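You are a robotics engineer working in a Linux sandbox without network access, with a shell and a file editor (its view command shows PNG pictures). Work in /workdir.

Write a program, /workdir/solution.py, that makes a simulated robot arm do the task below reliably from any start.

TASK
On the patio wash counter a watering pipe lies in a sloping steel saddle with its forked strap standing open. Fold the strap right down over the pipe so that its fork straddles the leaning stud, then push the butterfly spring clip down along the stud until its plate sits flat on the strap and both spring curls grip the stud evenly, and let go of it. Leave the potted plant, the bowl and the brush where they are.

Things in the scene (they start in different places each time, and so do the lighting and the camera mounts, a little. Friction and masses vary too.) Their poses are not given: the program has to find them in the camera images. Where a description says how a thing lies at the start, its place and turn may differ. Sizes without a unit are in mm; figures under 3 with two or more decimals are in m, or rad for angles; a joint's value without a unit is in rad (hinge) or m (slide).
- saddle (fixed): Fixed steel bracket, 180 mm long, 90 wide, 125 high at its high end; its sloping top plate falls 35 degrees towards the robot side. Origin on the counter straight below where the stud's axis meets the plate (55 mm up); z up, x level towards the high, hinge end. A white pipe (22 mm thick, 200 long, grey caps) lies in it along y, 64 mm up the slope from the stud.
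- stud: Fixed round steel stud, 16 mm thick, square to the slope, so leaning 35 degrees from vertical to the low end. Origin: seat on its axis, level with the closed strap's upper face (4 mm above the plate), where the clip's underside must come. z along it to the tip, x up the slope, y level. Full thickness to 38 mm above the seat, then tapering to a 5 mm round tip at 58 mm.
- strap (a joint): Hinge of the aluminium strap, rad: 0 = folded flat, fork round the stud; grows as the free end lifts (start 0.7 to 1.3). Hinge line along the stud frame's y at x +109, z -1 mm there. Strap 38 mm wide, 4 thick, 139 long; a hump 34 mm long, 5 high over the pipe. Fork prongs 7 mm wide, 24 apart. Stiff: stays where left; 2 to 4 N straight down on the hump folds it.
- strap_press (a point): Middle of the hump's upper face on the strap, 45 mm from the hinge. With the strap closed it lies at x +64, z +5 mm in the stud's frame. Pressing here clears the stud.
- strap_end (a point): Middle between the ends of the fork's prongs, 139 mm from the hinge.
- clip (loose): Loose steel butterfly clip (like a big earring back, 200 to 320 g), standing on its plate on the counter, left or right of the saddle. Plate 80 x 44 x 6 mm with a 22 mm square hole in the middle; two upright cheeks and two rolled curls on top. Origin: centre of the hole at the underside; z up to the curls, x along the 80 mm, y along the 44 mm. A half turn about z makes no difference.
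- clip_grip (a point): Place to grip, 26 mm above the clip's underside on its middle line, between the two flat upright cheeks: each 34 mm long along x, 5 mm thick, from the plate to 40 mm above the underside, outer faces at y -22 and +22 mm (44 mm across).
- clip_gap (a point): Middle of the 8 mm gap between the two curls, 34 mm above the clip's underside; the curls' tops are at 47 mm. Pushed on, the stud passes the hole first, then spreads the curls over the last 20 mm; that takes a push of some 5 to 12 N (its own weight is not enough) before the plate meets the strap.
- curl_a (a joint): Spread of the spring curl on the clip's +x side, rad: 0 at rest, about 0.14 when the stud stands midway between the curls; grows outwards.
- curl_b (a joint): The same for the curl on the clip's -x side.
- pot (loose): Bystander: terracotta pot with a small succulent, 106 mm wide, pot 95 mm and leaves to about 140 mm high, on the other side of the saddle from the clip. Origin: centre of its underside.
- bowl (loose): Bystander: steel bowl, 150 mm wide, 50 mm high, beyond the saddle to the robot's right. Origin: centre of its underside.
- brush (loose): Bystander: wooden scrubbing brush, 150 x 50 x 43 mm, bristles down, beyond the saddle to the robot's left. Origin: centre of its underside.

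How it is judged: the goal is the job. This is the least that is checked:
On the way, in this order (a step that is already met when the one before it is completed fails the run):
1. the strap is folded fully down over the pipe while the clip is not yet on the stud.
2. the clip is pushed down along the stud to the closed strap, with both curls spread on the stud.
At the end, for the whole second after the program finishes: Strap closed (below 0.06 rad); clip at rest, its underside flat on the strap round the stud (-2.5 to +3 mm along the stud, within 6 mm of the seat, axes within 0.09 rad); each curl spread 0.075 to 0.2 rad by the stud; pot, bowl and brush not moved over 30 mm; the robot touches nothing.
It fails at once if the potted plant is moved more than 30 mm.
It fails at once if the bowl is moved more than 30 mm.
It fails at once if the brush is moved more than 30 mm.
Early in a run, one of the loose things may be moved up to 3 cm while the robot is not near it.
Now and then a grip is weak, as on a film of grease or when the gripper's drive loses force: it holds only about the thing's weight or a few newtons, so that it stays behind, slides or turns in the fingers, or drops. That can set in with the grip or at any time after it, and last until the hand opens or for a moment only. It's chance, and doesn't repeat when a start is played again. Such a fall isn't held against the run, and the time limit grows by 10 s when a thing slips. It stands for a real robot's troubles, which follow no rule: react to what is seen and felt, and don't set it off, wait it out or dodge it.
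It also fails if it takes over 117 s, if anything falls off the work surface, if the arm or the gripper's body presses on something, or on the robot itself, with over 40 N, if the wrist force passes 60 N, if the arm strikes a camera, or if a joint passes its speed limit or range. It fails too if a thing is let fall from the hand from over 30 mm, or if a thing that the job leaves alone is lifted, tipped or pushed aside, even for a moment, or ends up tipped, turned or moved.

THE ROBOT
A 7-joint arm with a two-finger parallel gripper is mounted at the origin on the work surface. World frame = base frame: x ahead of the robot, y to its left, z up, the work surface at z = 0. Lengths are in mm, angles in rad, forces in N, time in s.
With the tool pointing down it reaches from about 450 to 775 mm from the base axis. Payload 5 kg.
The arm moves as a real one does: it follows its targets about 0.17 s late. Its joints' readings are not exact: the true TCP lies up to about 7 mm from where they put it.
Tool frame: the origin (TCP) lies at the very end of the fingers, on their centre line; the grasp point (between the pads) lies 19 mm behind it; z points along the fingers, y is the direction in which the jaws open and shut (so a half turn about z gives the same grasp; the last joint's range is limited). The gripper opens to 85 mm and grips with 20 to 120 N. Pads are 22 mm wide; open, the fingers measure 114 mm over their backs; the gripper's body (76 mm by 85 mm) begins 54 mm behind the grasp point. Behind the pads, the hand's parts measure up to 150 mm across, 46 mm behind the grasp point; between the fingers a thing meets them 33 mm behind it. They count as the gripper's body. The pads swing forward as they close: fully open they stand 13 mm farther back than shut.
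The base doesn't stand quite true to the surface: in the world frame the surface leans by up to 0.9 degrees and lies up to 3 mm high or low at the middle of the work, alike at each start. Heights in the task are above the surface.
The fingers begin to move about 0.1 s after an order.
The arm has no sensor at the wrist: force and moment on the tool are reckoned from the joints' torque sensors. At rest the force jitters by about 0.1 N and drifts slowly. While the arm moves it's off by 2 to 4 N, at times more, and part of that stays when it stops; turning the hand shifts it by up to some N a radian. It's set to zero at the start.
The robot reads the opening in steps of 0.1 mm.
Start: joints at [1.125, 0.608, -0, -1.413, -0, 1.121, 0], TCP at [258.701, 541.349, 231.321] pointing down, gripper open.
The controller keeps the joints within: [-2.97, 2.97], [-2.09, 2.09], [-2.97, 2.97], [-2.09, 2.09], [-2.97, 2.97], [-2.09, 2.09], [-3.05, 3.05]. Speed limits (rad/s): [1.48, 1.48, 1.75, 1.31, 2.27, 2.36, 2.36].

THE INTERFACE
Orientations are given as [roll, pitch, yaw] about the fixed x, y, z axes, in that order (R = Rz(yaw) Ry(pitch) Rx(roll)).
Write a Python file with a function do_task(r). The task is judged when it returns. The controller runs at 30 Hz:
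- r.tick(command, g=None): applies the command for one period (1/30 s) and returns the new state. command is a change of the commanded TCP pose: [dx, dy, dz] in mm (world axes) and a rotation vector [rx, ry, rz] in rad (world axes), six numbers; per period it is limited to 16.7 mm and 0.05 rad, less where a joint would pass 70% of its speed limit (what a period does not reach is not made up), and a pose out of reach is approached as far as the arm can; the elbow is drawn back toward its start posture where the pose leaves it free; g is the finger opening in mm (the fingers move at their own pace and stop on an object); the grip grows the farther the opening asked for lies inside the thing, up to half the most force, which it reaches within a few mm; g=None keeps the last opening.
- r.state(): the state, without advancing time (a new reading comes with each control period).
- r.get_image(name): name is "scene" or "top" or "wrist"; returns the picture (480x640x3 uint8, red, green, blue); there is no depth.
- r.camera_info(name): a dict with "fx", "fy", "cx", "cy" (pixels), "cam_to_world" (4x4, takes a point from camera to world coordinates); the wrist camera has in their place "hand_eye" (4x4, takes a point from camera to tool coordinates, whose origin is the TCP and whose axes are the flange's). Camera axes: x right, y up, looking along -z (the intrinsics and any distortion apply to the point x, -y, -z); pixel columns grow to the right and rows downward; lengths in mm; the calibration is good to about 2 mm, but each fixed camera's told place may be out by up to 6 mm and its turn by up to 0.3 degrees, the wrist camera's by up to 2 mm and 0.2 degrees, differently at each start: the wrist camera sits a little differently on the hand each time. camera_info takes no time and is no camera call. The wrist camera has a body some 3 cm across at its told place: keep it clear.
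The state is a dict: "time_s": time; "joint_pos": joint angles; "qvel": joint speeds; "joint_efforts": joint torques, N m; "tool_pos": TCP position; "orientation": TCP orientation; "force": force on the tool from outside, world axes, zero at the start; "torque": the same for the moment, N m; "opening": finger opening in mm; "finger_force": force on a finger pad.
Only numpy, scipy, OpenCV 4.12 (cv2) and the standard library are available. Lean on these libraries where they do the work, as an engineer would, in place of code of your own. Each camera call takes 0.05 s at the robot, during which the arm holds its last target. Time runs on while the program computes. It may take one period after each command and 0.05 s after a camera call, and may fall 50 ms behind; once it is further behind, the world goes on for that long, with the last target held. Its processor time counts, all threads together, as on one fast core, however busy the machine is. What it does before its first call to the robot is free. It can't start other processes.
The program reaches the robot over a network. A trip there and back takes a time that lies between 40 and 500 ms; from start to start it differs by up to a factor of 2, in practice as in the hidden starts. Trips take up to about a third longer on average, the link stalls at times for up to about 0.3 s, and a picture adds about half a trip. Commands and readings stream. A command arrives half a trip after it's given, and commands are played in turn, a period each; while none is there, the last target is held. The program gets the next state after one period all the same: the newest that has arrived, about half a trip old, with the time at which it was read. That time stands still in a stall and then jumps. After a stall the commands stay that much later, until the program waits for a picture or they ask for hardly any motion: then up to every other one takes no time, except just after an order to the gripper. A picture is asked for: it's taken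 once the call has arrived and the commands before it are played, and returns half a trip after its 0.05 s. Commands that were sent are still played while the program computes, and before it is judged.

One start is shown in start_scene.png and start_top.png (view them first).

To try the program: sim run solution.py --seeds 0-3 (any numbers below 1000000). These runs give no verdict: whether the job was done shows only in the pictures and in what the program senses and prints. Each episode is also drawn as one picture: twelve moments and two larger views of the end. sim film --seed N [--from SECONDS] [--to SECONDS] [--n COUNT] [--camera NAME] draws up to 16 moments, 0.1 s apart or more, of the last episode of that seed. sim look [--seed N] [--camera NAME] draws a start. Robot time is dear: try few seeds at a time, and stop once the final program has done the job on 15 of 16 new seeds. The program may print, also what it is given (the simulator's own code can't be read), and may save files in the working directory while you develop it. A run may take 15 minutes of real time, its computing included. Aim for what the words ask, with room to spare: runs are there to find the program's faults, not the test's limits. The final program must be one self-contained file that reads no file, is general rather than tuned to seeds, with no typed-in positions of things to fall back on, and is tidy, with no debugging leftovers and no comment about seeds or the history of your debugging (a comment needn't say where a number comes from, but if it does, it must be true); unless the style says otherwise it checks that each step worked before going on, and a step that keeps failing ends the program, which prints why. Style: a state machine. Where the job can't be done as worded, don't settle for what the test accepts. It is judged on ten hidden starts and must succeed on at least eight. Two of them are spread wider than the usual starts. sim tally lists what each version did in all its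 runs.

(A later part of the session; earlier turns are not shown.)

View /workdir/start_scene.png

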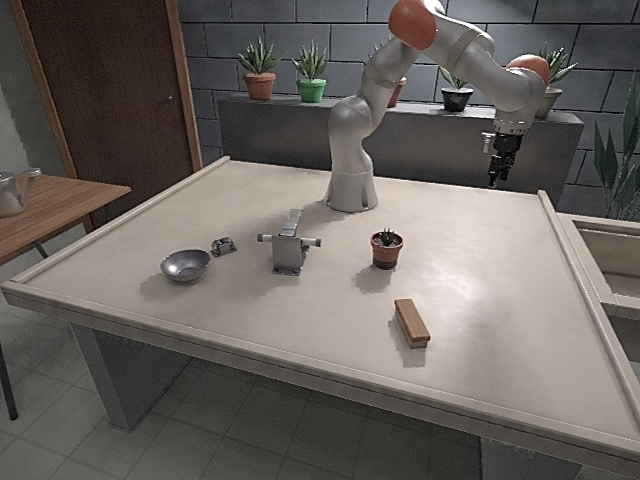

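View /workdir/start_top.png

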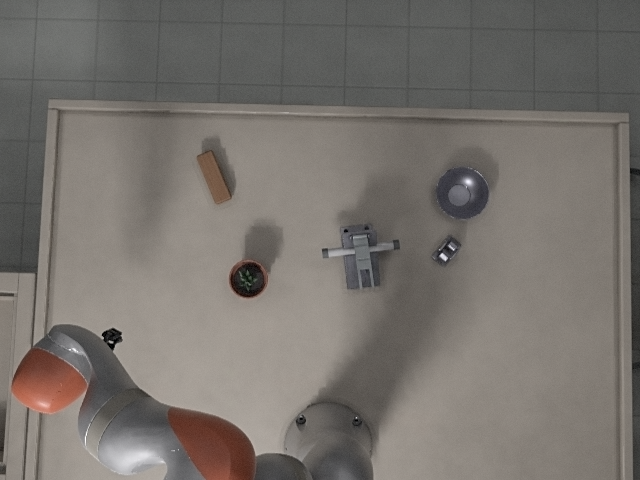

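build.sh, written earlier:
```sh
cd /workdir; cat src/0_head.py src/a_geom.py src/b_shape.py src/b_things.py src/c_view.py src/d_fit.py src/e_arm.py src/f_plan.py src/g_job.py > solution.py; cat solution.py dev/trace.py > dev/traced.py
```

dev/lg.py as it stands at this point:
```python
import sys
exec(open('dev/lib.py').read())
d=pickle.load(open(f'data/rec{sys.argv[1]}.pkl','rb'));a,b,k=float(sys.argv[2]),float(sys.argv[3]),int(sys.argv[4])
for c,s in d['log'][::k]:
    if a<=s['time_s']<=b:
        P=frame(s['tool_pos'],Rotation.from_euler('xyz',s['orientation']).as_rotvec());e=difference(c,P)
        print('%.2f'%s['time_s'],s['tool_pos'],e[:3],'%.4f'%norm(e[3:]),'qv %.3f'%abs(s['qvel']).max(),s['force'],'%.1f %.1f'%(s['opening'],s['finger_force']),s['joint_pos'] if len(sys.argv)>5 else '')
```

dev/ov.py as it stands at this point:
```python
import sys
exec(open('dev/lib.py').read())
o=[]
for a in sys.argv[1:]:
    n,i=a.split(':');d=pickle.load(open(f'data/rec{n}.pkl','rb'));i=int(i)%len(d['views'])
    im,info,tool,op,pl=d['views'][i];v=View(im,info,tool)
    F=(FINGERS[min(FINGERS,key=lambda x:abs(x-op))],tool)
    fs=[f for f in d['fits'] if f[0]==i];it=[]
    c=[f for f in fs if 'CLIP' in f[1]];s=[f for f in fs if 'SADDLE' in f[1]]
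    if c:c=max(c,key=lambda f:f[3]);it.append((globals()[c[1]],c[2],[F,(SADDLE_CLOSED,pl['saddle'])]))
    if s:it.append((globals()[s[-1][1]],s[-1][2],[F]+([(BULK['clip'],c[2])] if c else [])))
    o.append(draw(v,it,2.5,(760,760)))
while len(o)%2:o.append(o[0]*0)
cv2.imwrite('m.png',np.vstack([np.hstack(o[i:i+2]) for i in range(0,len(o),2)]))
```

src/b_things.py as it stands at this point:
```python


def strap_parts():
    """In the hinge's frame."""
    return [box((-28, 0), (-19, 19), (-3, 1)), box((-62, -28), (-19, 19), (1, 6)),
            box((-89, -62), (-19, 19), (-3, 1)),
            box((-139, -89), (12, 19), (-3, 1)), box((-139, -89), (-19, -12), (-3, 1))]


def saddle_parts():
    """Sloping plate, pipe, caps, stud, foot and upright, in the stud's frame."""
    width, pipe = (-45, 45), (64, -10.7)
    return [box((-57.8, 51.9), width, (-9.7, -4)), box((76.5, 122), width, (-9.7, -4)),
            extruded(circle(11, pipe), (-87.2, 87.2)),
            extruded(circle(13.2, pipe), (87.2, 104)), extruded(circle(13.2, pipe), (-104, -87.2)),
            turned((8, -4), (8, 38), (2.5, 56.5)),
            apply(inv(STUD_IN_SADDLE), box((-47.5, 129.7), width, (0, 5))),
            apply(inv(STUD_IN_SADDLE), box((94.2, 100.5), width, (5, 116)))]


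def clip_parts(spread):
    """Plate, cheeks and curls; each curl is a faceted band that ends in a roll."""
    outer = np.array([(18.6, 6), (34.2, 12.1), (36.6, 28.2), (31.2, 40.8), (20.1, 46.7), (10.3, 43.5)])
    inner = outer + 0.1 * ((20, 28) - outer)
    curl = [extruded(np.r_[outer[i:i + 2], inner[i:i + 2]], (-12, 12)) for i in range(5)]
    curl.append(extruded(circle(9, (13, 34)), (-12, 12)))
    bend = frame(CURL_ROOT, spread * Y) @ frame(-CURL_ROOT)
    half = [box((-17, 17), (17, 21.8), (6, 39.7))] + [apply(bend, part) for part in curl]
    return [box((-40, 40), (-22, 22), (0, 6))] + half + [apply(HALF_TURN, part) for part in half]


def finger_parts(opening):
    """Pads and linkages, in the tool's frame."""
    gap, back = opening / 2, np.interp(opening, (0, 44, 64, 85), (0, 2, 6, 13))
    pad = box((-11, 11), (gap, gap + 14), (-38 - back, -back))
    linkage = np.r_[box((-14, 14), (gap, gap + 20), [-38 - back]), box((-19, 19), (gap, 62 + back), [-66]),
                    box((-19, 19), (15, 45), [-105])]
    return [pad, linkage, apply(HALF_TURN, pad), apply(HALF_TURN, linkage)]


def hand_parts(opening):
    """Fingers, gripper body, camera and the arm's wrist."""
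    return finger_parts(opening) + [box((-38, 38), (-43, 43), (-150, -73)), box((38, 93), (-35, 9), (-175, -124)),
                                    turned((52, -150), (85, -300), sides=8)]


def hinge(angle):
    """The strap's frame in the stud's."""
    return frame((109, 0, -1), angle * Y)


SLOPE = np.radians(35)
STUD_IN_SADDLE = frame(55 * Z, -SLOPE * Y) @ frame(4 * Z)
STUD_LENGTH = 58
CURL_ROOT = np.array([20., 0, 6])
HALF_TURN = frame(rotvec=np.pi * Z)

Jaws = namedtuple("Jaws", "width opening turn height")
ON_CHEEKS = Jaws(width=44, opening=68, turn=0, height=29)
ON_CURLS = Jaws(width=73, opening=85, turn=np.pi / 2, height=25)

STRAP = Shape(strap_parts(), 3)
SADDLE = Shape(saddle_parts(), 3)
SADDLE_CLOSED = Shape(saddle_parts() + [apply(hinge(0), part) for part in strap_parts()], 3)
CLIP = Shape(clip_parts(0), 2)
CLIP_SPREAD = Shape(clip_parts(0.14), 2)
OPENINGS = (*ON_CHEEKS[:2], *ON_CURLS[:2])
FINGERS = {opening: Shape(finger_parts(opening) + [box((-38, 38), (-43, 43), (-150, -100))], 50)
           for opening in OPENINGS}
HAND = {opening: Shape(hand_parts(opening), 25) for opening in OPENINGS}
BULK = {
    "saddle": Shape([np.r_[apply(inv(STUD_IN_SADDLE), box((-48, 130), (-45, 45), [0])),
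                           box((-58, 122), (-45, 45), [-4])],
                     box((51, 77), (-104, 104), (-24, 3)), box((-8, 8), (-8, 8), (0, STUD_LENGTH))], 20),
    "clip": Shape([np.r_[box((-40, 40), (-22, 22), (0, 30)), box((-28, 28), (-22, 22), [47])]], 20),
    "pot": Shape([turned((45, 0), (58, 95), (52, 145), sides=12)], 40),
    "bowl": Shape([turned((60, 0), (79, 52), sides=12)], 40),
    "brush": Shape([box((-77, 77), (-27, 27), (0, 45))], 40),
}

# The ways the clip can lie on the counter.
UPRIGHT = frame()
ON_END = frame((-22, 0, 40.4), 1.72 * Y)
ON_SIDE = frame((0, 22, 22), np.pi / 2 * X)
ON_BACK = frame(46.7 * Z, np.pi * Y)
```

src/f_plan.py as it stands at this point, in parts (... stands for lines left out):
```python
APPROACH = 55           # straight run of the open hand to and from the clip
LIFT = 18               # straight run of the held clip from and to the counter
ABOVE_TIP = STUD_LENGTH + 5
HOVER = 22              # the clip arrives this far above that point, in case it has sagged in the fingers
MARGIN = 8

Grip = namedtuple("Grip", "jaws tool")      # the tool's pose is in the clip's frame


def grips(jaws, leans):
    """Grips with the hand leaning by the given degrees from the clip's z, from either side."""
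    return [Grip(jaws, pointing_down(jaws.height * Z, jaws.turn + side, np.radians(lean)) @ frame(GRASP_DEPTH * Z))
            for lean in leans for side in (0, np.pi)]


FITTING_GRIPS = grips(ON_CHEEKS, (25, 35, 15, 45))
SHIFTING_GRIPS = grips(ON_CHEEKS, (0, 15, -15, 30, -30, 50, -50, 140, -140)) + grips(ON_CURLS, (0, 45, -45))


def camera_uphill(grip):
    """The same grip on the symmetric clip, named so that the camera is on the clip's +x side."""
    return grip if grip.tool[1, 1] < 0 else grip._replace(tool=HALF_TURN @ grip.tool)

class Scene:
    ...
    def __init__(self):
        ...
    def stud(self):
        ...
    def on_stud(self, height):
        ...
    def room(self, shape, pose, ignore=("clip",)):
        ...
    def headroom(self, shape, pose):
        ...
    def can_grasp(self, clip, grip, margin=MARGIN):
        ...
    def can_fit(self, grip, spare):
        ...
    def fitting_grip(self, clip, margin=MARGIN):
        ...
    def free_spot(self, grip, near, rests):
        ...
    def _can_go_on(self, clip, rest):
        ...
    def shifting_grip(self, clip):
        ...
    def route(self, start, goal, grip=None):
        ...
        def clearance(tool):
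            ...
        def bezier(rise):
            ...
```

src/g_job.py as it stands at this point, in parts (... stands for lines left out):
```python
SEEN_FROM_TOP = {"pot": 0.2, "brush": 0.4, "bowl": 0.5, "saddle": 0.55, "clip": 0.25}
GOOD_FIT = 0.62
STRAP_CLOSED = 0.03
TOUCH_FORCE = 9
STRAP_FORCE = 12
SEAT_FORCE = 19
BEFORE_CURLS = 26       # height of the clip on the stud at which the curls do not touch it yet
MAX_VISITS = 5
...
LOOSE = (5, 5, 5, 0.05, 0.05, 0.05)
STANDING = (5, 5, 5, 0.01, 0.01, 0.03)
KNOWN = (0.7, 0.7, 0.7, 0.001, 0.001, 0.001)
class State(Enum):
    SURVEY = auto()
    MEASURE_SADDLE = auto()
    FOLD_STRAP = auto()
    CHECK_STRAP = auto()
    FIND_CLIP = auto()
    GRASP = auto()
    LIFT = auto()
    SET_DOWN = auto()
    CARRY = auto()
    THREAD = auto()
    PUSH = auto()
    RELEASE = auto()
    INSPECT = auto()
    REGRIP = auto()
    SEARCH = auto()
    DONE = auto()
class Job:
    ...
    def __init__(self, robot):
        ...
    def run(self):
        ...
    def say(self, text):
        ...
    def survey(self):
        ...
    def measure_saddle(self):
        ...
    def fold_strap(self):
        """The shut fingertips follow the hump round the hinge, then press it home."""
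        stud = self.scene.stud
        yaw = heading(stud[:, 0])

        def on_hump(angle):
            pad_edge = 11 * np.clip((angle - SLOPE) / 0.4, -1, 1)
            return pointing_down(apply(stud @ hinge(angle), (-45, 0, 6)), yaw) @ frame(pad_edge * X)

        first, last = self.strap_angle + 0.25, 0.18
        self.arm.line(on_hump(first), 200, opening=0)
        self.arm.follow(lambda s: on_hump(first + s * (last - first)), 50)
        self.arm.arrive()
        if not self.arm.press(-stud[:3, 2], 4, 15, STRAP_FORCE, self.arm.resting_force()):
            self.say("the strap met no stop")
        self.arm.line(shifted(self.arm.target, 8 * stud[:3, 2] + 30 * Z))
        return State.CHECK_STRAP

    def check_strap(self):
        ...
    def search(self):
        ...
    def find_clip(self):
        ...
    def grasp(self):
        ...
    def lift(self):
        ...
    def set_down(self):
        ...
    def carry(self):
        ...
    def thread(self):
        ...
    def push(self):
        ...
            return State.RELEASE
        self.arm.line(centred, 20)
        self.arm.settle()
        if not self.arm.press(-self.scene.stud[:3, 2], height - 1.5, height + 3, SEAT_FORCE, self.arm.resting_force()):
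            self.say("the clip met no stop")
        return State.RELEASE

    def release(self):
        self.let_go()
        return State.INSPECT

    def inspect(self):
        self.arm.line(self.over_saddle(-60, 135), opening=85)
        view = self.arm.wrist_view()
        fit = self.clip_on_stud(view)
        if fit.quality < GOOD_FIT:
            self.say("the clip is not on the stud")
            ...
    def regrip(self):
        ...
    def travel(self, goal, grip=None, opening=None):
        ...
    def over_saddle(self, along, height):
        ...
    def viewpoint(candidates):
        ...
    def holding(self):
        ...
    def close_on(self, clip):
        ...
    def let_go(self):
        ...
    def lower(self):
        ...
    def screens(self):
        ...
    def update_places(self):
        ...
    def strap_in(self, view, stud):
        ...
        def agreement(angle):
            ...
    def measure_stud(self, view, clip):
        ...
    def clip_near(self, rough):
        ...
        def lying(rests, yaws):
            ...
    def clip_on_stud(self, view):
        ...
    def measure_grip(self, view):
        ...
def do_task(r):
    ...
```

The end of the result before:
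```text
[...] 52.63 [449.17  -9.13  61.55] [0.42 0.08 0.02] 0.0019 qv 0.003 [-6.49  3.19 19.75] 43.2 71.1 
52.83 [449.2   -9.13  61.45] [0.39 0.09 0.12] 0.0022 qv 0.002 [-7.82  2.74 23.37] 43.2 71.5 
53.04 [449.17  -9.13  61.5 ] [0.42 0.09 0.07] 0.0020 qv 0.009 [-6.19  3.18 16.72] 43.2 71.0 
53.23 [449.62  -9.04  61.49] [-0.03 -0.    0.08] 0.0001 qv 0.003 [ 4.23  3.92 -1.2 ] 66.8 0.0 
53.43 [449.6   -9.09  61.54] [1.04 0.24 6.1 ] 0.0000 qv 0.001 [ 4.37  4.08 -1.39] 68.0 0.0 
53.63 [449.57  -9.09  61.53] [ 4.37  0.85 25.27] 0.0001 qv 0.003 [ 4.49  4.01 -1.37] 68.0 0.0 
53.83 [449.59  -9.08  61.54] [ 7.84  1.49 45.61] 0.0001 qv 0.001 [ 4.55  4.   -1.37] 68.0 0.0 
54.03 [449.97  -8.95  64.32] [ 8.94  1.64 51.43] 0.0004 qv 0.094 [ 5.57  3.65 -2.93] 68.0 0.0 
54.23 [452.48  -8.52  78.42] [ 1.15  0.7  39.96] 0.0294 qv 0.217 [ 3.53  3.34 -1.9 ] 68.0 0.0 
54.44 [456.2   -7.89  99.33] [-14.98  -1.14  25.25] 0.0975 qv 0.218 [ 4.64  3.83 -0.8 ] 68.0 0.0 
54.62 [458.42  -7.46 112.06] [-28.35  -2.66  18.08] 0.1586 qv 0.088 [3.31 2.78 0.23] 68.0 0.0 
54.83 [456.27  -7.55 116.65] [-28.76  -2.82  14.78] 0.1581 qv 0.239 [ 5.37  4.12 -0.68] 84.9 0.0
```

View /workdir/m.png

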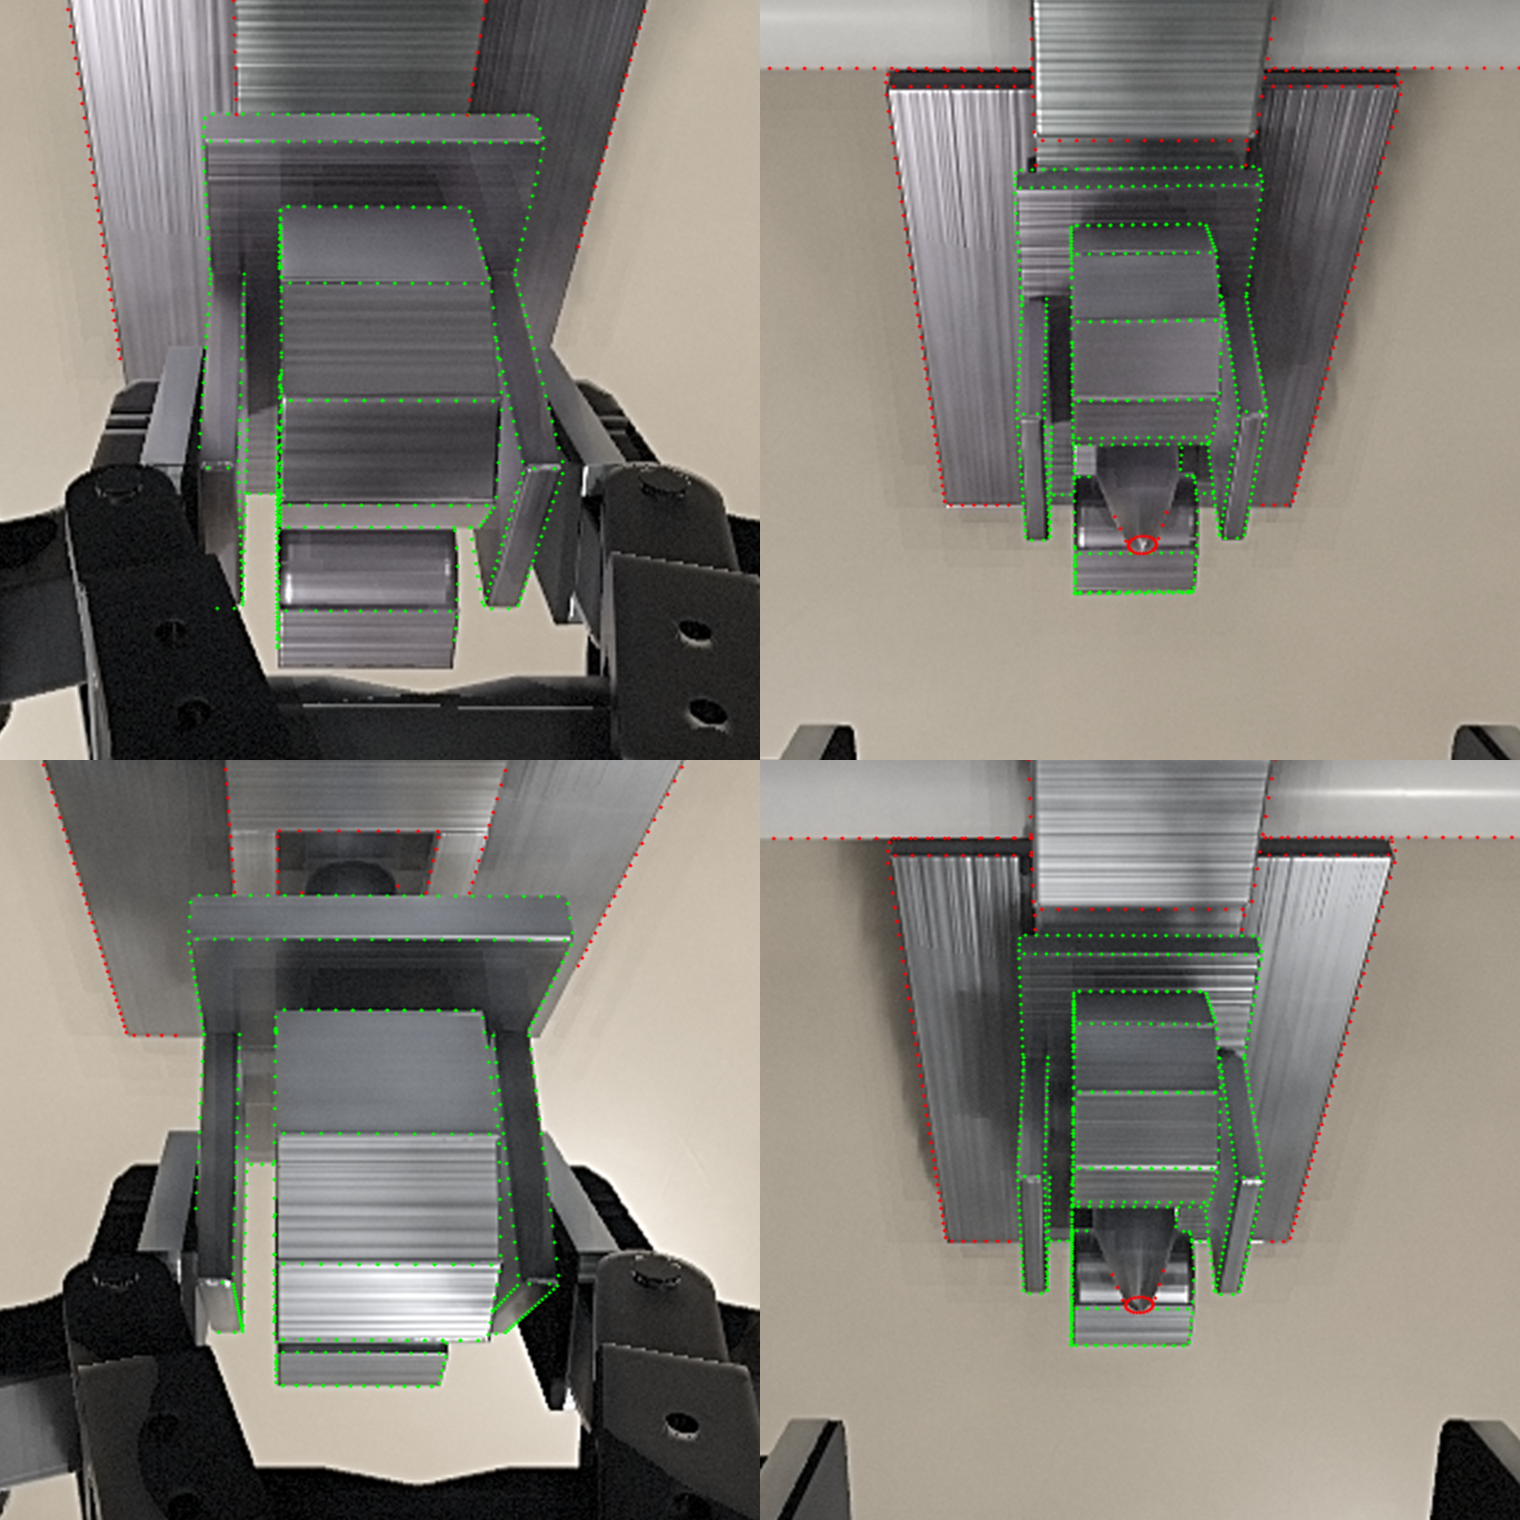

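```bash
cd /workdir; cat > dev/root.py <<'E'
import sys
exec(open('dev/lib.py').read())
P=clip_parts(0.14);rigid=Shape([P[0],P[1],P[8]],1.5);curls=Shape(P[2:8]+P[9:],2)
for n in sys.argv[1:]:
    d=pickle.load(open(f'data/rec{n}.pkl','rb'));v=View(*d['views'][-1][:3]);S=d['fits'][-1][2];scr=[(SADDLE_CLOSED,S)]
    f=refine(rigid,S,v,LOOSE,scr+[(curls,S)]);f=refine(rigid,f.pose,v,LOOSE,scr+[(curls,f.pose)]);print('rigid',show(inv(S)@f.pose),f.quality)
    for rx in (10,13,16,20,24):
      for rz in (6,8):
        CURL_ROOT=np.array([rx,0,rz],float);sh=Shape(clip_parts(4/(34-rz)),2);f=locate(sh,[S],v,4,LOOSE,scr)
        px,nn=edge_pixels(v,f.pose,*sh.edges_seen(f.pose,v,scr));o,st=nearest_edges(v,px,nn,2)
        print(rx,rz,show(inv(S)@f.pose),'%.3f %.3f'%(f.quality,(st*np.exp(-o**2/.5)).mean()))
E
python3 dev/root.py 3490 95027
```

```text
rigid [-2.9  -0.37  0.87 -0.56  4.3   1.  ] 0.7619047619047619
10 6 [-0.04  0.32  2.88  0.32  0.58  0.84] 0.775 0.429
10 8 [-0.03  0.29  2.97  0.27  0.45  0.8 ] 0.776 0.403
13 6 [-0.28  0.29  2.27  0.2   0.6   0.75] 0.798 0.404
13 8 [-0.3   0.25  2.33  0.23  0.5   0.81] 0.760 0.404
16 6 [-0.56  0.2   1.66  0.18  0.65  0.87] 0.774 0.404
16 8 [-0.8   0.16  1.55  0.13  0.63  0.83] 0.753 0.398
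20 6 [-1.52 -0.    0.53 -0.11  0.95  0.82] 0.776 0.380
20 8 [-1.46 -0.    0.55 -0.1   0.82  0.82] 0.811 0.384
24 6 [-1.12  0.04  0.12 -0.07  0.72  0.83] 0.755 0.378
24 8 [-1.38  0.   -0.06 -0.11  0.68  0.82] 0.775 0.375
rigid [-1.8   0.04  1.12 -0.14  2.5   0.42] 0.8617363344051447
10 6 [-1.31  0.04  3.06  0.03  1.77 -0.16] 0.808 0.452
10 8 [-0.8   0.08  3.43  0.08  1.57 -0.15] 0.830 0.446
13 6 [-1.49 -0.06  0.63 -0.16  1.04 -0.18] 0.840 0.459
13 8 [-1.3   0.05  2.65  0.05  1.76 -0.15] 0.820 0.461
16 6 [-1.74  0.03  1.88 -0.01  1.79 -0.15] 0.848 0.456
16 8 [-1.69  0.03  1.92  0.01  1.94 -0.15] 0.806 0.458
20 6 [-1.82 -0.05  1.33 -0.15  1.99 -0.16] 0.874 0.455
20 8 [-1.39 -0.04  1.51 -0.13  1.74 -0.15] 0.822 0.461
24 6 [-1.71 -0.04  0.91 -0.12  1.88 -0.17] 0.863 0.473
24 8 [-1.67 -0.05  0.84 -0.14  1.88 -0.16] 0.825 0.479
```

```bash
cd /workdir; cat > dev/side.py <<'E'
_run=Job.run
def _r(self):
    _run(self)
    sad=self.scene.stud@inv(STUD_IN_SADDLE); sg=-np.sign((inv(sad)@self.scene.places['pot'])[1,3])
    for lean,h,y in((0.75,105,45),):
        G=pointing_down(apply(sad,(-5,sg*y,h+15)),heading(sad[:,0])+sg*1.57,lean)
        self.travel(G); v=self.arm.wrist_view()
        S=locate(SADDLE_CLOSED,[self.scene.stud],v,8,STANDING,[self.arm.fingers(),(BULK['clip'],self.scene.stud)]).pose
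        C=locate(CLIP_SPREAD,[S],v,4,LOOSE,[self.arm.fingers(),(SADDLE_CLOSED,S)]).pose; T=inv(S)@C
        print('SIDE',T[:3,3],np.degrees(Rotation.from_matrix(T[:3,:3]).as_rotvec()))
Job.run=_r
E
cat dev/traced.py dev/side.py > dev/traced_side.py; sim run dev/traced_side.py --seeds 37 | tail -22;python3 -c "
import pickle,cv2,glob,os
f=max(glob.glob('data/rec*'),key=os.path.getmtime);d=pickle.load(open(f,'rb'));cv2.imwrite('m.png',cv2.resize(d['views'][-1][0][:400,100:540,::-1],None,fx=3.3,fy=3.3,interpolation=cv2.INTER_CUBIC)[::-1,::-1])"
```

View /workdir/m.png

```text
     29.6 s  LIFT
           6 CLIP [380.84 184.74  12.67   0.26   0.34  85.13] q 0.85
     31.7 s  CARRY
           7 CLIP [435.57  -9.3  128.7   -0.92 -35.81   9.8 ] q 0.89
     35.8 s  THREAD
           press False done 36.65 of free inf [-0.77 -0.97 -1.66] ff 61.1
     42.1 s  PUSH
           8 CLIP [456.66  -5.9   76.38  -0.55 -35.51  10.01] q 0.90
           8 SADDLE_CLOSED [470.33  -3.51  55.12  -0.46 -35.46   9.96] q 0.83
           press True done 25.12 of free 23.9 [-9.04  0.9  18.09] ff 63.2
     52.4 s  RELEASE
     54.0 s  INSPECT
           9 CLIP_SPREAD [469.63  -3.91  56.45  -0.36 -34.16   9.54] q 0.81
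           9 SADDLE_CLOSED [471.27  -3.42  56.24  -0.41 -35.49   9.94] q 0.76
     56.5 s  the clip is 1.2 mm above its seat, tilted 0.023 rad, with its gap -0.5, -0.1 mm off the stud
     56.5 s  done: the strap is closed and the clip is seated
           10 SADDLE_CLOSED [467.87  -4.84  54.52   0.22 -34.89   9.63] q 0.74
           10 CLIP_SPREAD [466.51  -7.05  53.91  -0.6  -33.42  10.01] q 0.83
    SIDE [-1.75 -1.95  0.48] [-0.6   1.47  0.32]
    rec 95027
seed 37 drawn, picture: /workdir/pics/film_7_37.png
1 run
```

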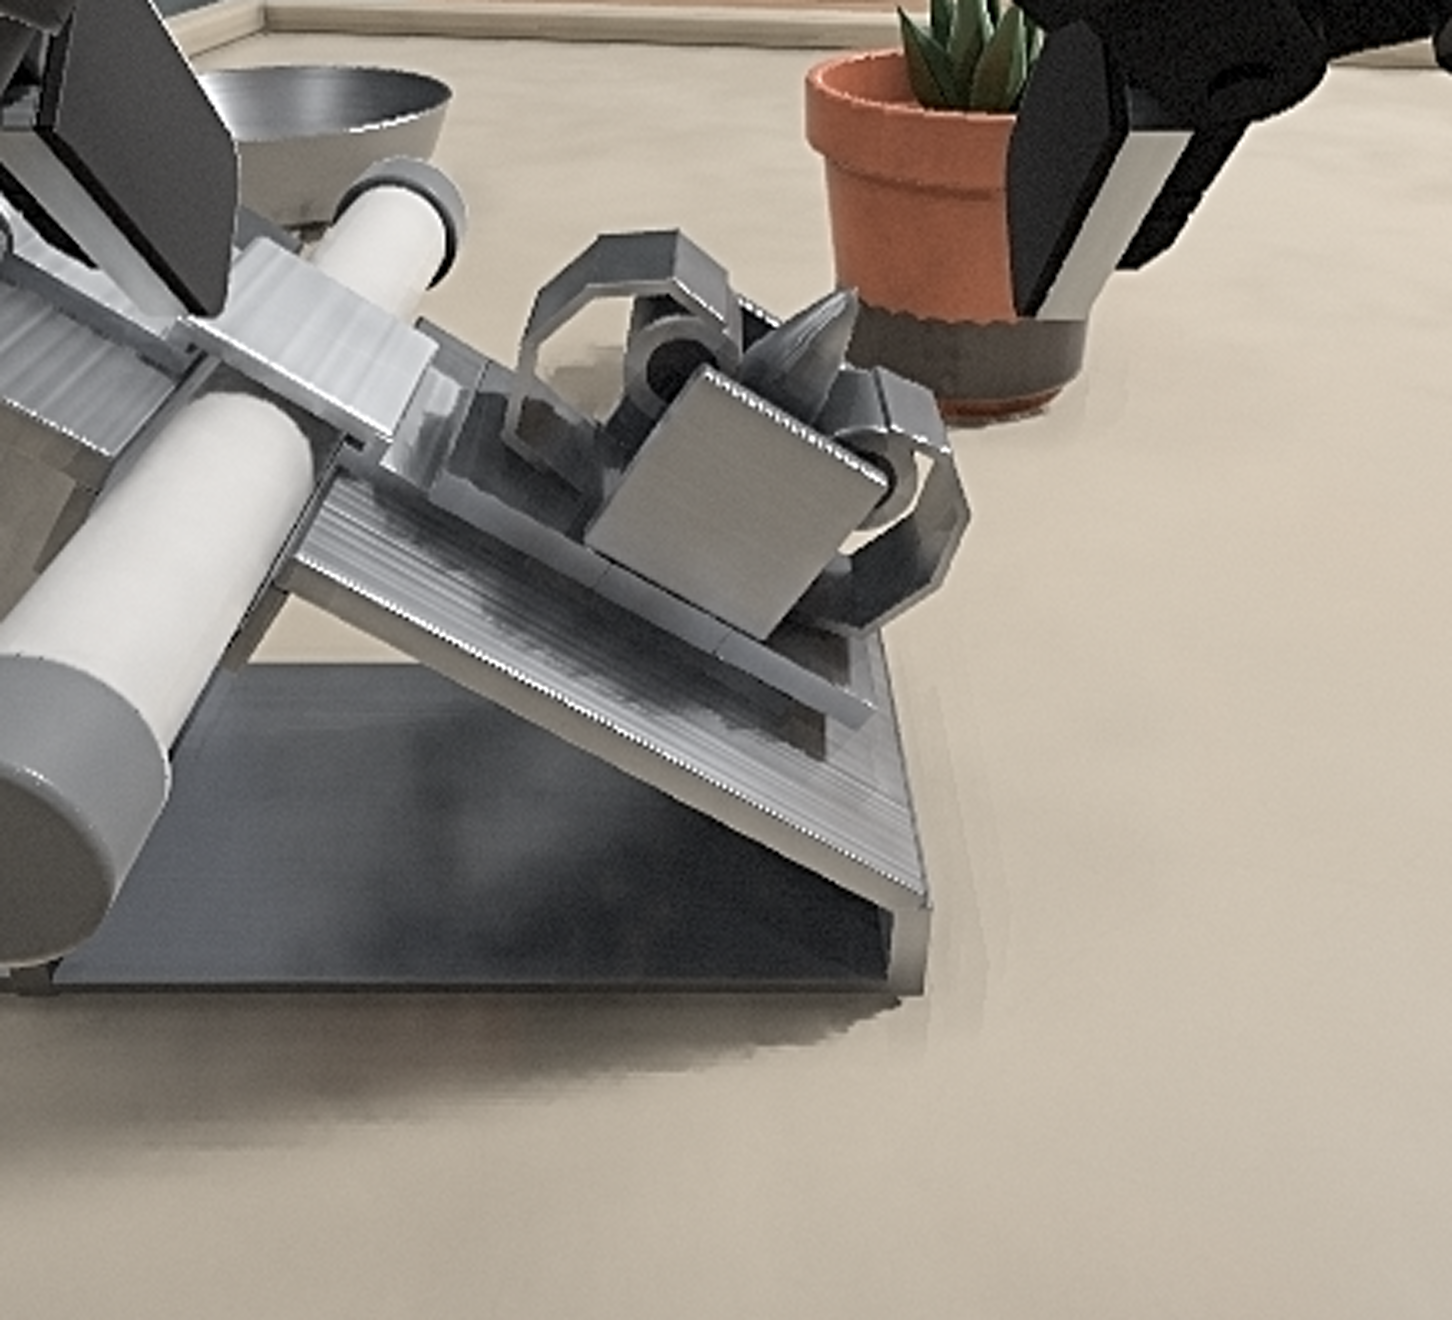

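```bash
cd /workdir; cat > dev/root2.py <<'E'
import sys
exec(open('dev/lib.py').read())
P=clip_parts(0.14);rigid=Shape([P[0],P[1],P[8]],1.5);curls=Shape(P[2:8]+P[9:],2);one=Shape(clip_parts(0)[2:8],1.5)
d=pickle.load(open(f'data/rec{sys.argv[1]}.pkl','rb'));v=View(*d['views'][-1][:3]);S=d['fits'][-2][2];C=d['fits'][-1][2];F=(FINGERS[85],d['views'][-1][2])
for i in range(2): S=refine(SADDLE_CLOSED,S,v,LOOSE,[F,(CLIP_SPREAD,C)]).pose;print(show(S))
scr=[(SADDLE_CLOSED,S),F]
f=refine(rigid,C,v,LOOSE,scr+[(curls,C)]);C=f.pose;print('rigid',show(C),show(inv(S)@C),f.quality);it=[]
for H in (np.eye(4),HALF_TURN):
    B=frame(CURL_ROOT,.14*Y)@frame(-CURL_ROOT)
    f=refine(one,C@H@B,v,(2,.01,2,1e-4,.1,1e-4),scr+[(rigid,C)]);T=inv(C@H)@f.pose
    R=T[np.ix_([0,2],[0,2])];print(show(T),'root',np.linalg.solve(np.eye(2)-R,T[[0,2],3]),'roll',apply(T,(13,0,34)),apply(inv(S)@f.pose,(13,0,34)),f.quality);it.append((one,f.pose,scr+[(rigid,C)]))
cv2.imwrite('m.png',draw(v,[(rigid,C,scr+[(curls,C)]),(SADDLE_CLOSED,S,[F,(CLIP_SPREAD,C)])]+it,5,(1400,1200))[::-1,::-1])
E
python3 dev/root2.py 95027
```

View /workdir/m.png

```text
[467.79  -4.66  54.5    0.44 -34.89   9.58]
[467.77  -4.56  54.45   0.61 -34.87   9.56]
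rigid [466.37  -6.5   53.88   0.25 -33.29   9.09] [-1.72 -1.68  0.52 -0.62  1.58 -0.41] 0.8683385579937304
[-1.04  0.    3.27 -0.    8.64  0.  ] root [21.13  8.55] roll [16.92  0.   34.93] [16.16 -1.43 34.97] 0.7597402597402597
[-1.53 -0.    3.45  0.    8.71  0.  ] root [21.89 11.78] roll [16.47 -0.   35.09] [-17.21  -1.19  36.05] 0.9090909090909091
```

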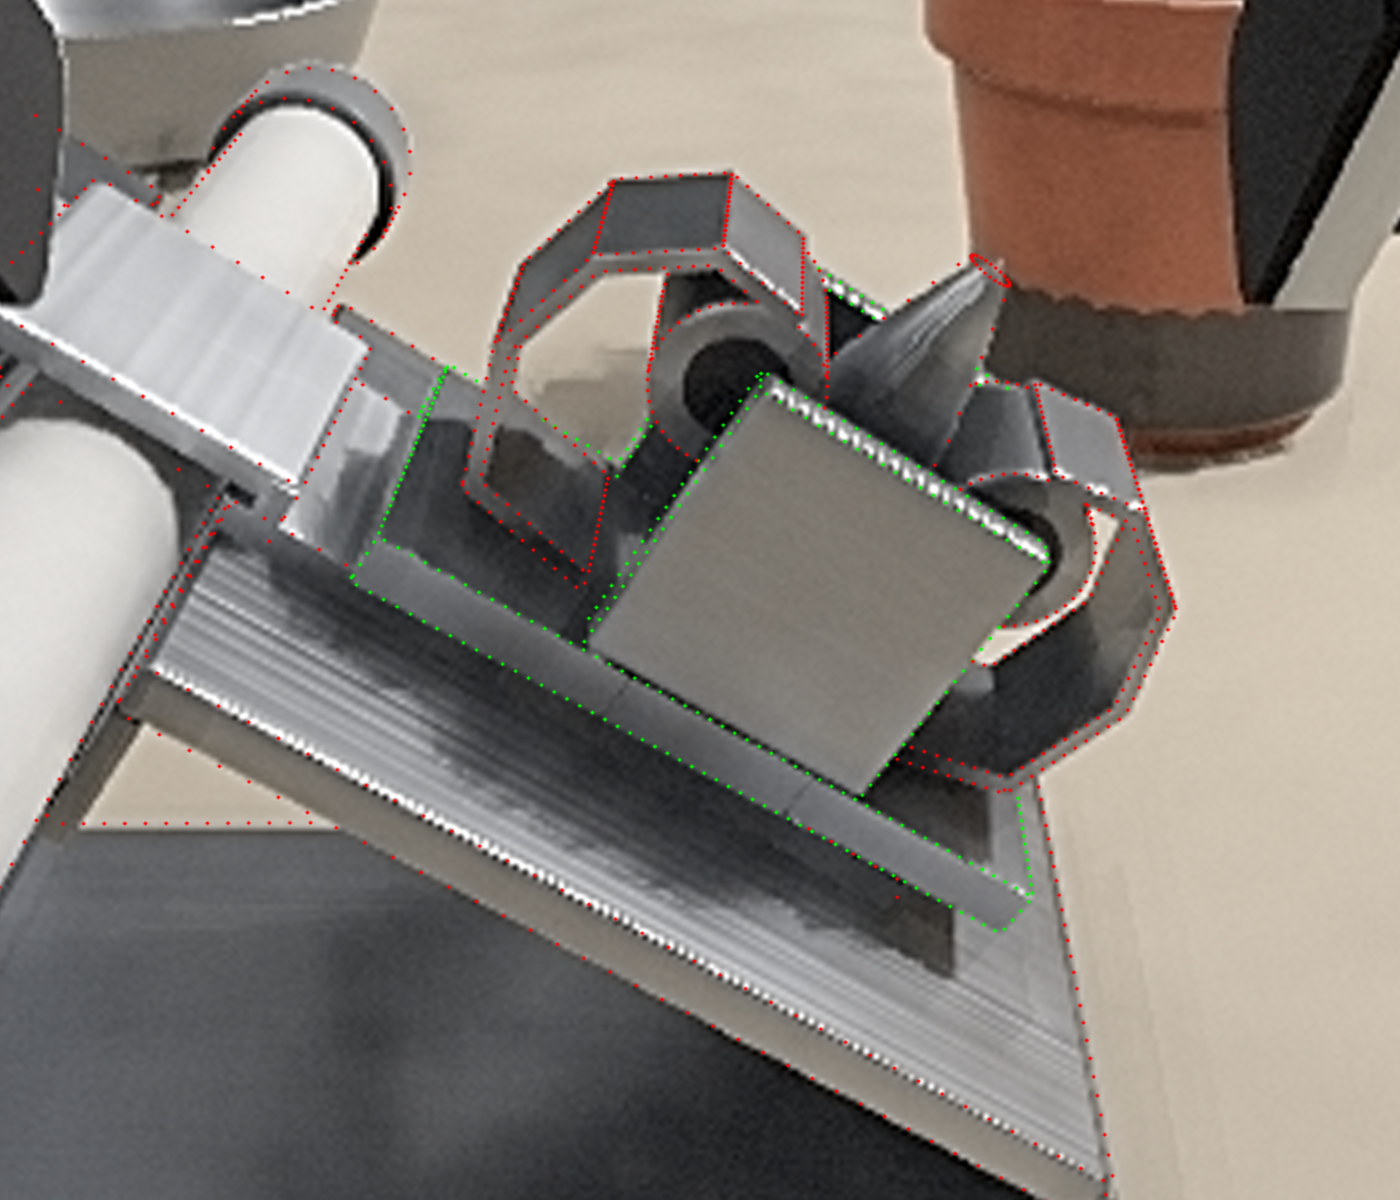

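```bash
cd /workdir; sed -i 's/CURL_ROOT = np.array(\[20., 0, 6\])/CURL_ROOT = np.array([21., 0, 7])/' src/b_things.py; sh build.sh; cat > dev/rel.py <<'E'
def _rel(self):
    for k in (0,1):
        self.arm.arrive=lambda:0
        v=self.arm.wrist_view(); del self.arm.arrive
        T=inv(self.scene.stud)@locate(CLIP_SPREAD,[self.scene.stud],v,4,LOOSE,self.screens()).pose
        print('REL',k,T[:3,3],np.degrees(Rotation.from_matrix(T[:3,:3]).as_rotvec()))
        if k==0:self.arm.set_fingers(68)
    self.let_go(); return State.INSPECT
Job.release=_rel
E
cat dev/traced.py dev/rel.py > dev/traced_rel.py; sim run dev/traced_rel.py --seeds 24-25;  sim run dev/traced_rel.py --seeds 30
```

```text
seed 24: ran (19.16 s, 1.11 s of it while the program computed)
  peaks (forces smoothed over 0.04 s; joint_speed as a share of its limit): {'wrist_N': 20.88, 'joint_speed': 0.37}
  printed:
      0.0 s  SURVEY
      0.0 s  MEASURE_SADDLE
           1 SADDLE [522.66  96.08  55.02  -0.7  -36.02   1.23] q 0.78
           1 SADDLE [522.67  96.07  55.    -0.7  -36.07   1.23] q 0.88
      3.9 s  FOLD_STRAP
           press True done 7.51 of free 4.0 [-7.3   0.05 11.03] ff 6.6
     13.1 s  CHECK_STRAP
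           3 SADDLE [521.86  95.95  55.38  -0.32 -35.89   0.96] q 0.86
     15.4 s  the strap is at 0.000 rad
           3 SADDLE_CLOSED [521.85  95.96  55.1   -0.23 -35.98   0.93] q 0.82
     15.4 s  FIND_CLIP
           4 CLIP [501.91 181.28  -5.19   0.03  -0.07 178.03] q 0.78
     17.4 s  the clip has to be put down in a better way first
     17.4 s  stopped in FIND_CLIP: the hand cannot get at the clip
    rec 1849
seed 25: ran (49.27 s, 1.38 s of it while the program computed)
  peaks (forces smoothed over 0.04 s; joint_speed as a share of its limit): {'wrist_N': 30.22, 'joint_speed': 0.49}
  printed:
      0.0 s  SURVEY
      0.0 s  MEASURE_SADDLE
           1 SADDLE [ 494.98 -137.24   58.37   -0.2   -35.62   -5.43] q 0.77
           1 SADDLE [ 495.02 -137.23   58.36   -0.2   -35.72   -5.42] q 0.88
      4.7 s  FOLD_STRAP
           press True done 9.93 of free 4.0 [-10.05   1.36   7.76] ff 7.2
     15.3 s  CHECK_STRAP
           3 SADDLE [ 494.25 -137.11   58.56   -0.34  -35.5    -5.4 ] q 0.89
     17.6 s  the strap is at 0.000 rad
           3 SADDLE_CLOSED [ 494.25 -137.09   58.4    -0.18  -35.48   -5.5 ] q 0.86
     17.6 s  FIND_CLIP
           4 CLIP [473.08 203.73  -0.45  -0.52  -0.44  62.34] q 0.77
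     20.4 s  GRASP
           5 CLIP [470.06 201.2   -3.14  -0.18   0.2   62.32] q 0.78
     25.9 s  LIFT
           6 CLIP [466.95 201.55  14.45   0.13  -0.05  62.18] q 0.80
     27.5 s  CARRY
           7 CLIP [ 457.71 -133.4   131.47   -0.15  -35.49   -5.4 ] q 0.84
     30.8 s  THREAD
           press False done 36.64 of free inf [ 2.97 -0.96  2.2 ] ff 61.1
     35.4 s  PUSH
           8 CLIP [ 479.2  -135.64   79.63   -0.36  -35.48   -5.41] q 0.83
           8 SADDLE_CLOSED [ 493.56 -137.33   57.72   -0.16  -35.51   -5.53] q 0.74
           press True done 25.96 of free 24.7 [-11.06   1.57  18.01] ff 63.3
     43.4 s  RELEASE
           9 CLIP_SPREAD [ 493.32 -137.38   57.73   -0.15  -35.77   -5.56] q 0.78
    REL 0 [-0.19 -0.08  0.14] [-0.01 -0.26 -0.03]
           10 CLIP_SPREAD [ 491.43 -137.08   57.98   -0.19  -33.89   -5.45] q 0.81
    REL 1 [-1.59  0.04  1.46] [0.02 1.62 0.07]
     45.9 s  INSPECT
           11 CLIP_SPREAD [ 492.53 -137.22   58.31   -0.23  -34.13   -5.26] q 0.83
           11 SADDLE_CLOSED [ 494.14 -137.53   57.76   -0.13  -35.5    -5.54] q 0.76
     47.7 s  the clip is 1.4 mm above its seat, tilted 0.024 rad, with its gap -0.2, 0.1 mm off the stud
     47.7 s  done: the strap is closed and the clip is seated
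    rec 21746
seed 24 drawn, picture: /workdir/pics/film_9_24.png
seed 25 drawn, picture: /workdir/pics/film_9_25.png
2 run
seed 30: ran (70.76 s, 1.87 s of it while the program computed)
  peaks (forces smoothed over 0.04 s; joint_speed as a share of its limit): {'wrist_N': 31.74, 'joint_speed': 0.52}
  printed:
      0.0 s  SURVEY
      0.0 s  MEASURE_SADDLE
           1 SADDLE [480.27 -79.73  55.68  -0.14 -34.9    4.77] q 0.74
           1 SADDLE [480.54 -79.81  56.66  -0.39 -35.27   4.9 ] q 0.81
      4.5 s  FOLD_STRAP
           press True done 8.60 of free 4.0 [-10.9   -1.04   7.82] ff 6.5
     14.6 s  CHECK_STRAP
           3 SADDLE [479.95 -79.91  56.97  -0.5  -35.58   4.93] q 0.86
     17.0 s  the strap is at 0.000 rad
           3 SADDLE_CLOSED [479.94 -79.85  56.82  -0.3  -35.58   4.8 ] q 0.85
     17.0 s  FIND_CLIP
           4 CLIP [583.4  380.12  -1.88   0.39  -0.37  79.53] q 0.78
     20.4 s  the clip has to be put down in a better way first
     20.4 s  GRASP
           5 CLIP [583.7  377.14  -5.79  -0.23  -0.77  79.57] q 0.81
     25.8 s  LIFT
           6 CLIP [581.92 376.25  11.66   0.    -0.38  79.49] q 0.75
     27.5 s  SET_DOWN
           7 CLIP [495.04 303.54  39.16   0.04  -0.19  31.63] q 0.76
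           press True done 19.75 of free 14.0 [-4.69 -2.01  9.61] ff 64.1
     38.6 s  FIND_CLIP
           8 CLIP [495.47 303.94  -3.44  -0.49   0.06  32.03] q 0.82
     40.3 s  GRASP
           9 CLIP [494.8  302.34  -4.26  -0.16  -0.52  31.99] q 0.86
     46.5 s  LIFT
           10 CLIP [493.15 303.14  13.57   0.18  -0.49  31.99] q 0.74
     48.1 s  CARRY
           11 CLIP [443.22 -82.5  129.98  -0.03 -35.62   4.67] q 0.74
     52.3 s  THREAD
           press False done 36.72 of free inf [ 0.54 -1.94  0.01] ff 61.1
     57.2 s  PUSH
           12 CLIP [464.84 -80.98  77.95  -0.36 -35.51   4.78] q 0.77
           12 SADDLE_CLOSED [479.24 -80.26  56.53  -0.29 -35.58   4.81] q 0.77
           press True done 25.54 of free 24.3 [-8.68  0.5  18.79] ff 63.3
     64.7 s  RELEASE
           13 CLIP_SPREAD [479.13 -80.43  56.91  -0.63 -36.14   4.86] q 0.85
    REL 0 [ 0.12 -0.16  0.38] [-0.31 -0.56  0.04]
           14 CLIP_SPREAD [477.69 -80.35  57.01  -0.53 -34.86   5.7 ] q 0.80
    REL 1 [-0.99  0.03  1.29] [0.27 0.72 0.73]
     67.2 s  INSPECT
           15 CLIP_SPREAD [478.28 -80.53  57.19  -0.77 -34.76   5.95] q 0.84
           15 SADDLE_CLOSED [479.69 -80.15  56.54  -0.31 -35.59   4.82] q 0.76
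     69.1 s  the clip is 1.4 mm above its seat, tilted 0.015 rad, with its gap -0.3, -0.4 mm off the stud
     69.1 s  done: the strap is closed and the clip is seated
    rec 97816
seed 30 drawn, picture: /workdir/pics/film_10_30.png
1 run
```

```bash
cd /workdir; python3 - <<'E'
def sub(f,*prs):
    s=open(f).read()
    for a,b in prs:
        assert a in s,a
        s=s.replace(a,b)
    open(f,'w').write(s)
sub('src/b_things.py',('''Jaws = namedtuple("Jaws", "width opening turn height")
ON_CHEEKS = Jaws(width=44, opening=68, turn=0, height=29)
ON_CURLS = Jaws(width=73, opening=85, turn=np.pi / 2, height=25)
''','''# Where the pads can take the clip: its width there, the opening to come with, and the place in the clip's frame.
Jaws = namedtuple("Jaws", "width opening centre turn")
ON_CHEEKS = Jaws(44, 68, (0, 0, 29), 0)
ON_BOTH_CURLS = Jaws(73, 85, (0, 0, 25), np.pi / 2)
ON_ONE_CURL = Jaws(24, 40, (31, 0, 31), 0)
'''),('OPENINGS = (*ON_CHEEKS[:2], *ON_CURLS[:2])','OPENINGS = (*ON_CHEEKS[:2], *ON_BOTH_CURLS[:2], *ON_ONE_CURL[:2])'))
sub('src/f_plan.py',('''    """Grips with the hand leaning by the given degrees from the clip's z, from either side."""
    return [Grip(jaws, pointing_down(jaws.height * Z, jaws.turn + side, np.radians(lean)) @ frame(GRASP_DEPTH * Z))
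            for lean in leans for side in (0, np.pi)]
''','''    """Grips with the hand leaning by the given degrees from the clip's z, on either half of the symmetric clip."""
    tools = [pointing_down(jaws.centre, jaws.turn + flip, np.radians(lean)) @ frame(GRASP_DEPTH * Z) for lean in leans]
    return [Grip(jaws, half @ tool) for tool in tools for half in (frame(), HALF_TURN)]
'''),('def grips(jaws, leans):','def grips(jaws, leans, flip=0.0):'),
('SHIFTING_GRIPS = grips(ON_CHEEKS, (0, 15, -15, 30, -30, 50, -50, 140, -140)) + grips(ON_CURLS, (0, 45, -45))',
'''SHIFTING_GRIPS = (grips(ON_CHEEKS, (0, 15, -15, 30, -30, 50, -50, 140, -140))
                  + grips(ON_BOTH_CURLS, (0, 20, -20, 45, -45))
                  + grips(ON_ONE_CURL, (0, 15)) + grips(ON_ONE_CURL, (0, -15), flip=np.pi))'''))
sub('src/g_job.py',('''    def release(self):
''','''    def release(self):
        """Ease the grip off: the clip bounces if the fingers snap open under load."""
        for opening in np.linspace(-5, 2, RATE) + self.grip.jaws.width:
            self.arm.command(self.arm.target, opening)
'''),('2], 4, 15, STRAP','2], 5.5, 15, STRAP'))
E
sh build.sh; cat > dev/mc.py <<'E'
exec(open('dev/lib.py').read())
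rng=np.random.default_rng(1);U=rng.uniform;res=Counter();tm=0
for i in range(700):
    sc=Scene();S=frame((U(440,680),U(-170,170),0),U(-.55,.55)*Z);sg=rng.choice([-1,1])
    sc.places['saddle']=S@STUD_IN_SADDLE;ok=True
    for k,P,gap in (('pot',frame((U(430,540),-sg*U(220,320),0)),25),('bowl',frame((U(660,760),U(-360,-260),0)),10),('brush',frame((U(660,760),U(240,340),0),U(0,3.14)*Z),10),('clip',frame((U(350,620),sg*U(100,420),0),U(0,3.14)*Z),12)):
        if sc.room(BULK[k],P,())<gap:ok=False
        sc.places[k]=P
    C=sc.places['clip']
    if not ok or not 410<norm(C[:3,3])<720: continue
    t=time.time()
    try:
        g=sc.fitting_grip(C);k='direct'
        if g is None:
            h=sc.shifting_grip(C)
            if h is None: raise Stop('nogrip fit=%s'%any(sc.can_fit(g,.03) for g in FITTING_GRIPS))
            D=sc.free_spot(h,C[:3,3],[UPRIGHT]);k='shift%d'%h.jaws.width
            if D is None: raise Stop('nospot')
            sc.route(shifted(C@h.tool,LIFT*Z),shifted(D@h.tool,40*Z),h);C=D;g=sc.fitting_grip(C)
        u=camera_uphill(g);sc.route(shifted(C@g.tool,LIFT*Z),shifted(sc.on_stud(ABOVE_TIP),HOVER*Z)@u.tool,u)
    except Stop as e:
        k=str(e);print(k,show(S)[[0,1,5]],show(inv(S)@sc.places['clip'])[[0,1,5]],show(inv(S)@sc.places['pot'])[:2])
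    res[k]+=1;tm=max(tm,time.time()-t)
print(res,tm)
E
python3 dev/mc.py; cat dev/traced.py dev/rel.py > dev/traced_rel.py; sed -i 's/if k==0:self.arm.set_fingers(68)/if k==0:[self.arm.command(self.arm.target,o) for o in np.linspace(39,46,30)];self.arm.set_fingers(68)/' dev/traced_rel.py; sim run dev/traced_rel.py --seeds 24
```

```text
there is no clear way for the hand [478.95  74.87  -6.65] [ 74.9  121.41 119.4 ] [  93.8  -312.51]
there is no clear way for the hand [503.71 133.32  25.51] [-30.25 100.7    8.76] [-216.75 -289.12]
there is no clear way for the hand [553.09  63.87 -10.15] [ 42.3  141.7   94.44] [  27.36 -314.58]
there is no clear way for the hand [508.43 154.52   9.89] [  5.84 127.12  28.72] [ -98.89 -441.59]
there is no clear way for the hand [525.48  54.88   6.44] [ 10.04 144.09  92.56] [ -62.2  -274.29]
there is no clear way for the hand [ 481.12 -144.79   19.4 ] [  34.14 -127.65  107.23] [122.64 366.38]
there is no clear way for the hand [440.77 145.67 -25.78] [-21.67 125.5  131.57] [ 232.43 -311.18]
there is no clear way for the hand [609.81 125.3   13.43] [-102.84 -451.81  162.8 ] [-118.7   200.14]
there is no clear way for the hand [624.13  41.97  26.22] [-11.52 105.12 152.94] [-280.91 -187.28]
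there is no clear way for the hand [469.44 152.16  -4.66] [ 97.16 117.09  95.46] [  84.6  -426.45]
there is no clear way for the hand [454.08 -73.17  16.11] [  76.88 -149.24   64.21] [142.22 362.28]
there is no clear way for the hand [533.05  95.04 -10.23] [ 115.73 -439.69   80.53] [-93.68 116.97]
there is no clear way for the hand [ 663.41 -138.53  -16.09] [-104.77   -5.19   56.45] [-309.57  377.32]
there is no clear way for the hand [478.54 -21.06  27.94] [  54.36 -120.93  113.78] [105.8  233.92]
there is no clear way for the hand [635.65 -41.42 -18.76] [   0.07 -169.44   38.23] [-251.72  208.39]
there is no clear way for the hand [458.85  32.41 -16.52] [  33.39 -160.06   87.08] [ 16.92 224.07]
Counter({'direct': 423, 'shift44': 21, 'there is no clear way for the hand': 16, 'shift73': 15}) 0.10892939567565918
seed 24: ran (80.43 s, 2.64 s of it while the program computed)
  peaks (forces smoothed over 0.04 s; joint_speed as a share of its limit): {'wrist_N': 27.59, 'joint_speed': 0.51}
  printed:
      0.0 s  SURVEY
      0.0 s  MEASURE_SADDLE
           1 SADDLE [522.67  96.1   54.99  -0.61 -36.03   1.19] q 0.77
           1 SADDLE [522.67  96.1   54.97  -0.7  -36.07   1.24] q 0.88
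      3.9 s  FOLD_STRAP
           press True done 7.47 of free 5.5 [-7.33  0.53 10.43] ff 6.1
     12.1 s  CHECK_STRAP
           3 SADDLE [521.96  95.88  55.37  -0.33 -35.93   0.97] q 0.88
     14.4 s  the strap is at 0.000 rad
           3 SADDLE_CLOSED [521.93  95.89  55.18  -0.26 -36.     0.94] q 0.82
     14.4 s  FIND_CLIP
           4 CLIP [501.87 181.26  -5.23  -0.02   0.1   -1.96] q 0.77
     16.4 s  the clip has to be put down in a better way first
     16.4 s  GRASP
           5 CLIP [503.24 180.91  -4.15  -0.01   0.07  -2.09] q 0.82
     21.4 s  LIFT
           6 CLIP [504.99 183.22  13.65   0.24   0.19  -3.3 ] q 0.86
     23.1 s  SET_DOWN
           7 CLIP [409.51 251.12  35.12   0.04  -0.48  31.51] q 0.81
           press True done 16.83 of free 14.0 [-1.94  0.52 10.99] ff 61.0
     31.7 s  FIND_CLIP
           8 CLIP [409.35 251.59  -5.61   0.45  -0.04  31.61] q 0.83
     33.3 s  GRASP
           9 CLIP [408.63 250.61  -5.12   0.45  -0.37  31.57] q 0.81
     39.2 s  LIFT
           10 CLIP [407.   253.48   9.27   1.23  -3.12  31.15] q 0.36
           10 CLIP [406.28 252.8   -4.93   0.4   -0.32  31.46] q 0.78
     40.8 s  the clip has slipped in the fingers
           press False done 8.09 of free -3.5 [ 0.52 -0.2   2.15] ff 11.6
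     48.8 s  FIND_CLIP
           11 CLIP [407.26 253.94  -5.55   0.37   0.01  31.77] q 0.85
     51.9 s  GRASP
           12 CLIP [406.12 253.03  -5.31   0.73  -0.26  31.42] q 0.85
     57.5 s  LIFT
           13 CLIP [404.05 255.    12.61   0.22  -0.21  30.82] q 0.82
     59.1 s  CARRY
           14 CLIP [484.8   95.51 128.02  -0.31 -36.08   1.03] q 0.82
     61.9 s  THREAD
           press False done 36.66 of free inf [-0.27 -0.95  0.  ] ff 61.1
     66.6 s  PUSH
           15 CLIP [506.59  95.71  76.19  -0.25 -36.03   0.9 ] q 0.84
           15 SADDLE_CLOSED [521.44  95.43  55.03  -0.23 -35.94   0.92] q 0.74
           press True done 25.05 of free 24.3 [-7.58 -1.54 18.77] ff 63.3
     73.5 s  RELEASE
           16 CLIP_SPREAD [520.1   95.36  55.07  -0.11 -34.75   0.83] q 0.78
    REL 0 [-1.06 -0.05  0.82] [ 0.07  1.18 -0.06]
           17 CLIP_SPREAD [519.82  95.46  55.43  -0.04 -34.66   0.95] q 0.83
    REL 1 [-1.07  0.05  1.27] [0.2  1.27 0.03]
     77.0 s  INSPECT
           18 CLIP_SPREAD [521.43  95.78  54.41  -0.01 -35.99   0.83] q 0.84
           18 SADDLE_CLOSED [521.91  95.39  55.08  -0.26 -35.94   0.91] q 0.77
     78.8 s  the clip is -0.3 mm above its seat, tilted 0.004 rad, with its gap -0.8, 0.3 mm off the stud
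     78.8 s  done: the strap is closed and the clip is seated
    rec 1849
seed 24 drawn, picture: /workdir/pics/film_11_24.png
1 run
```

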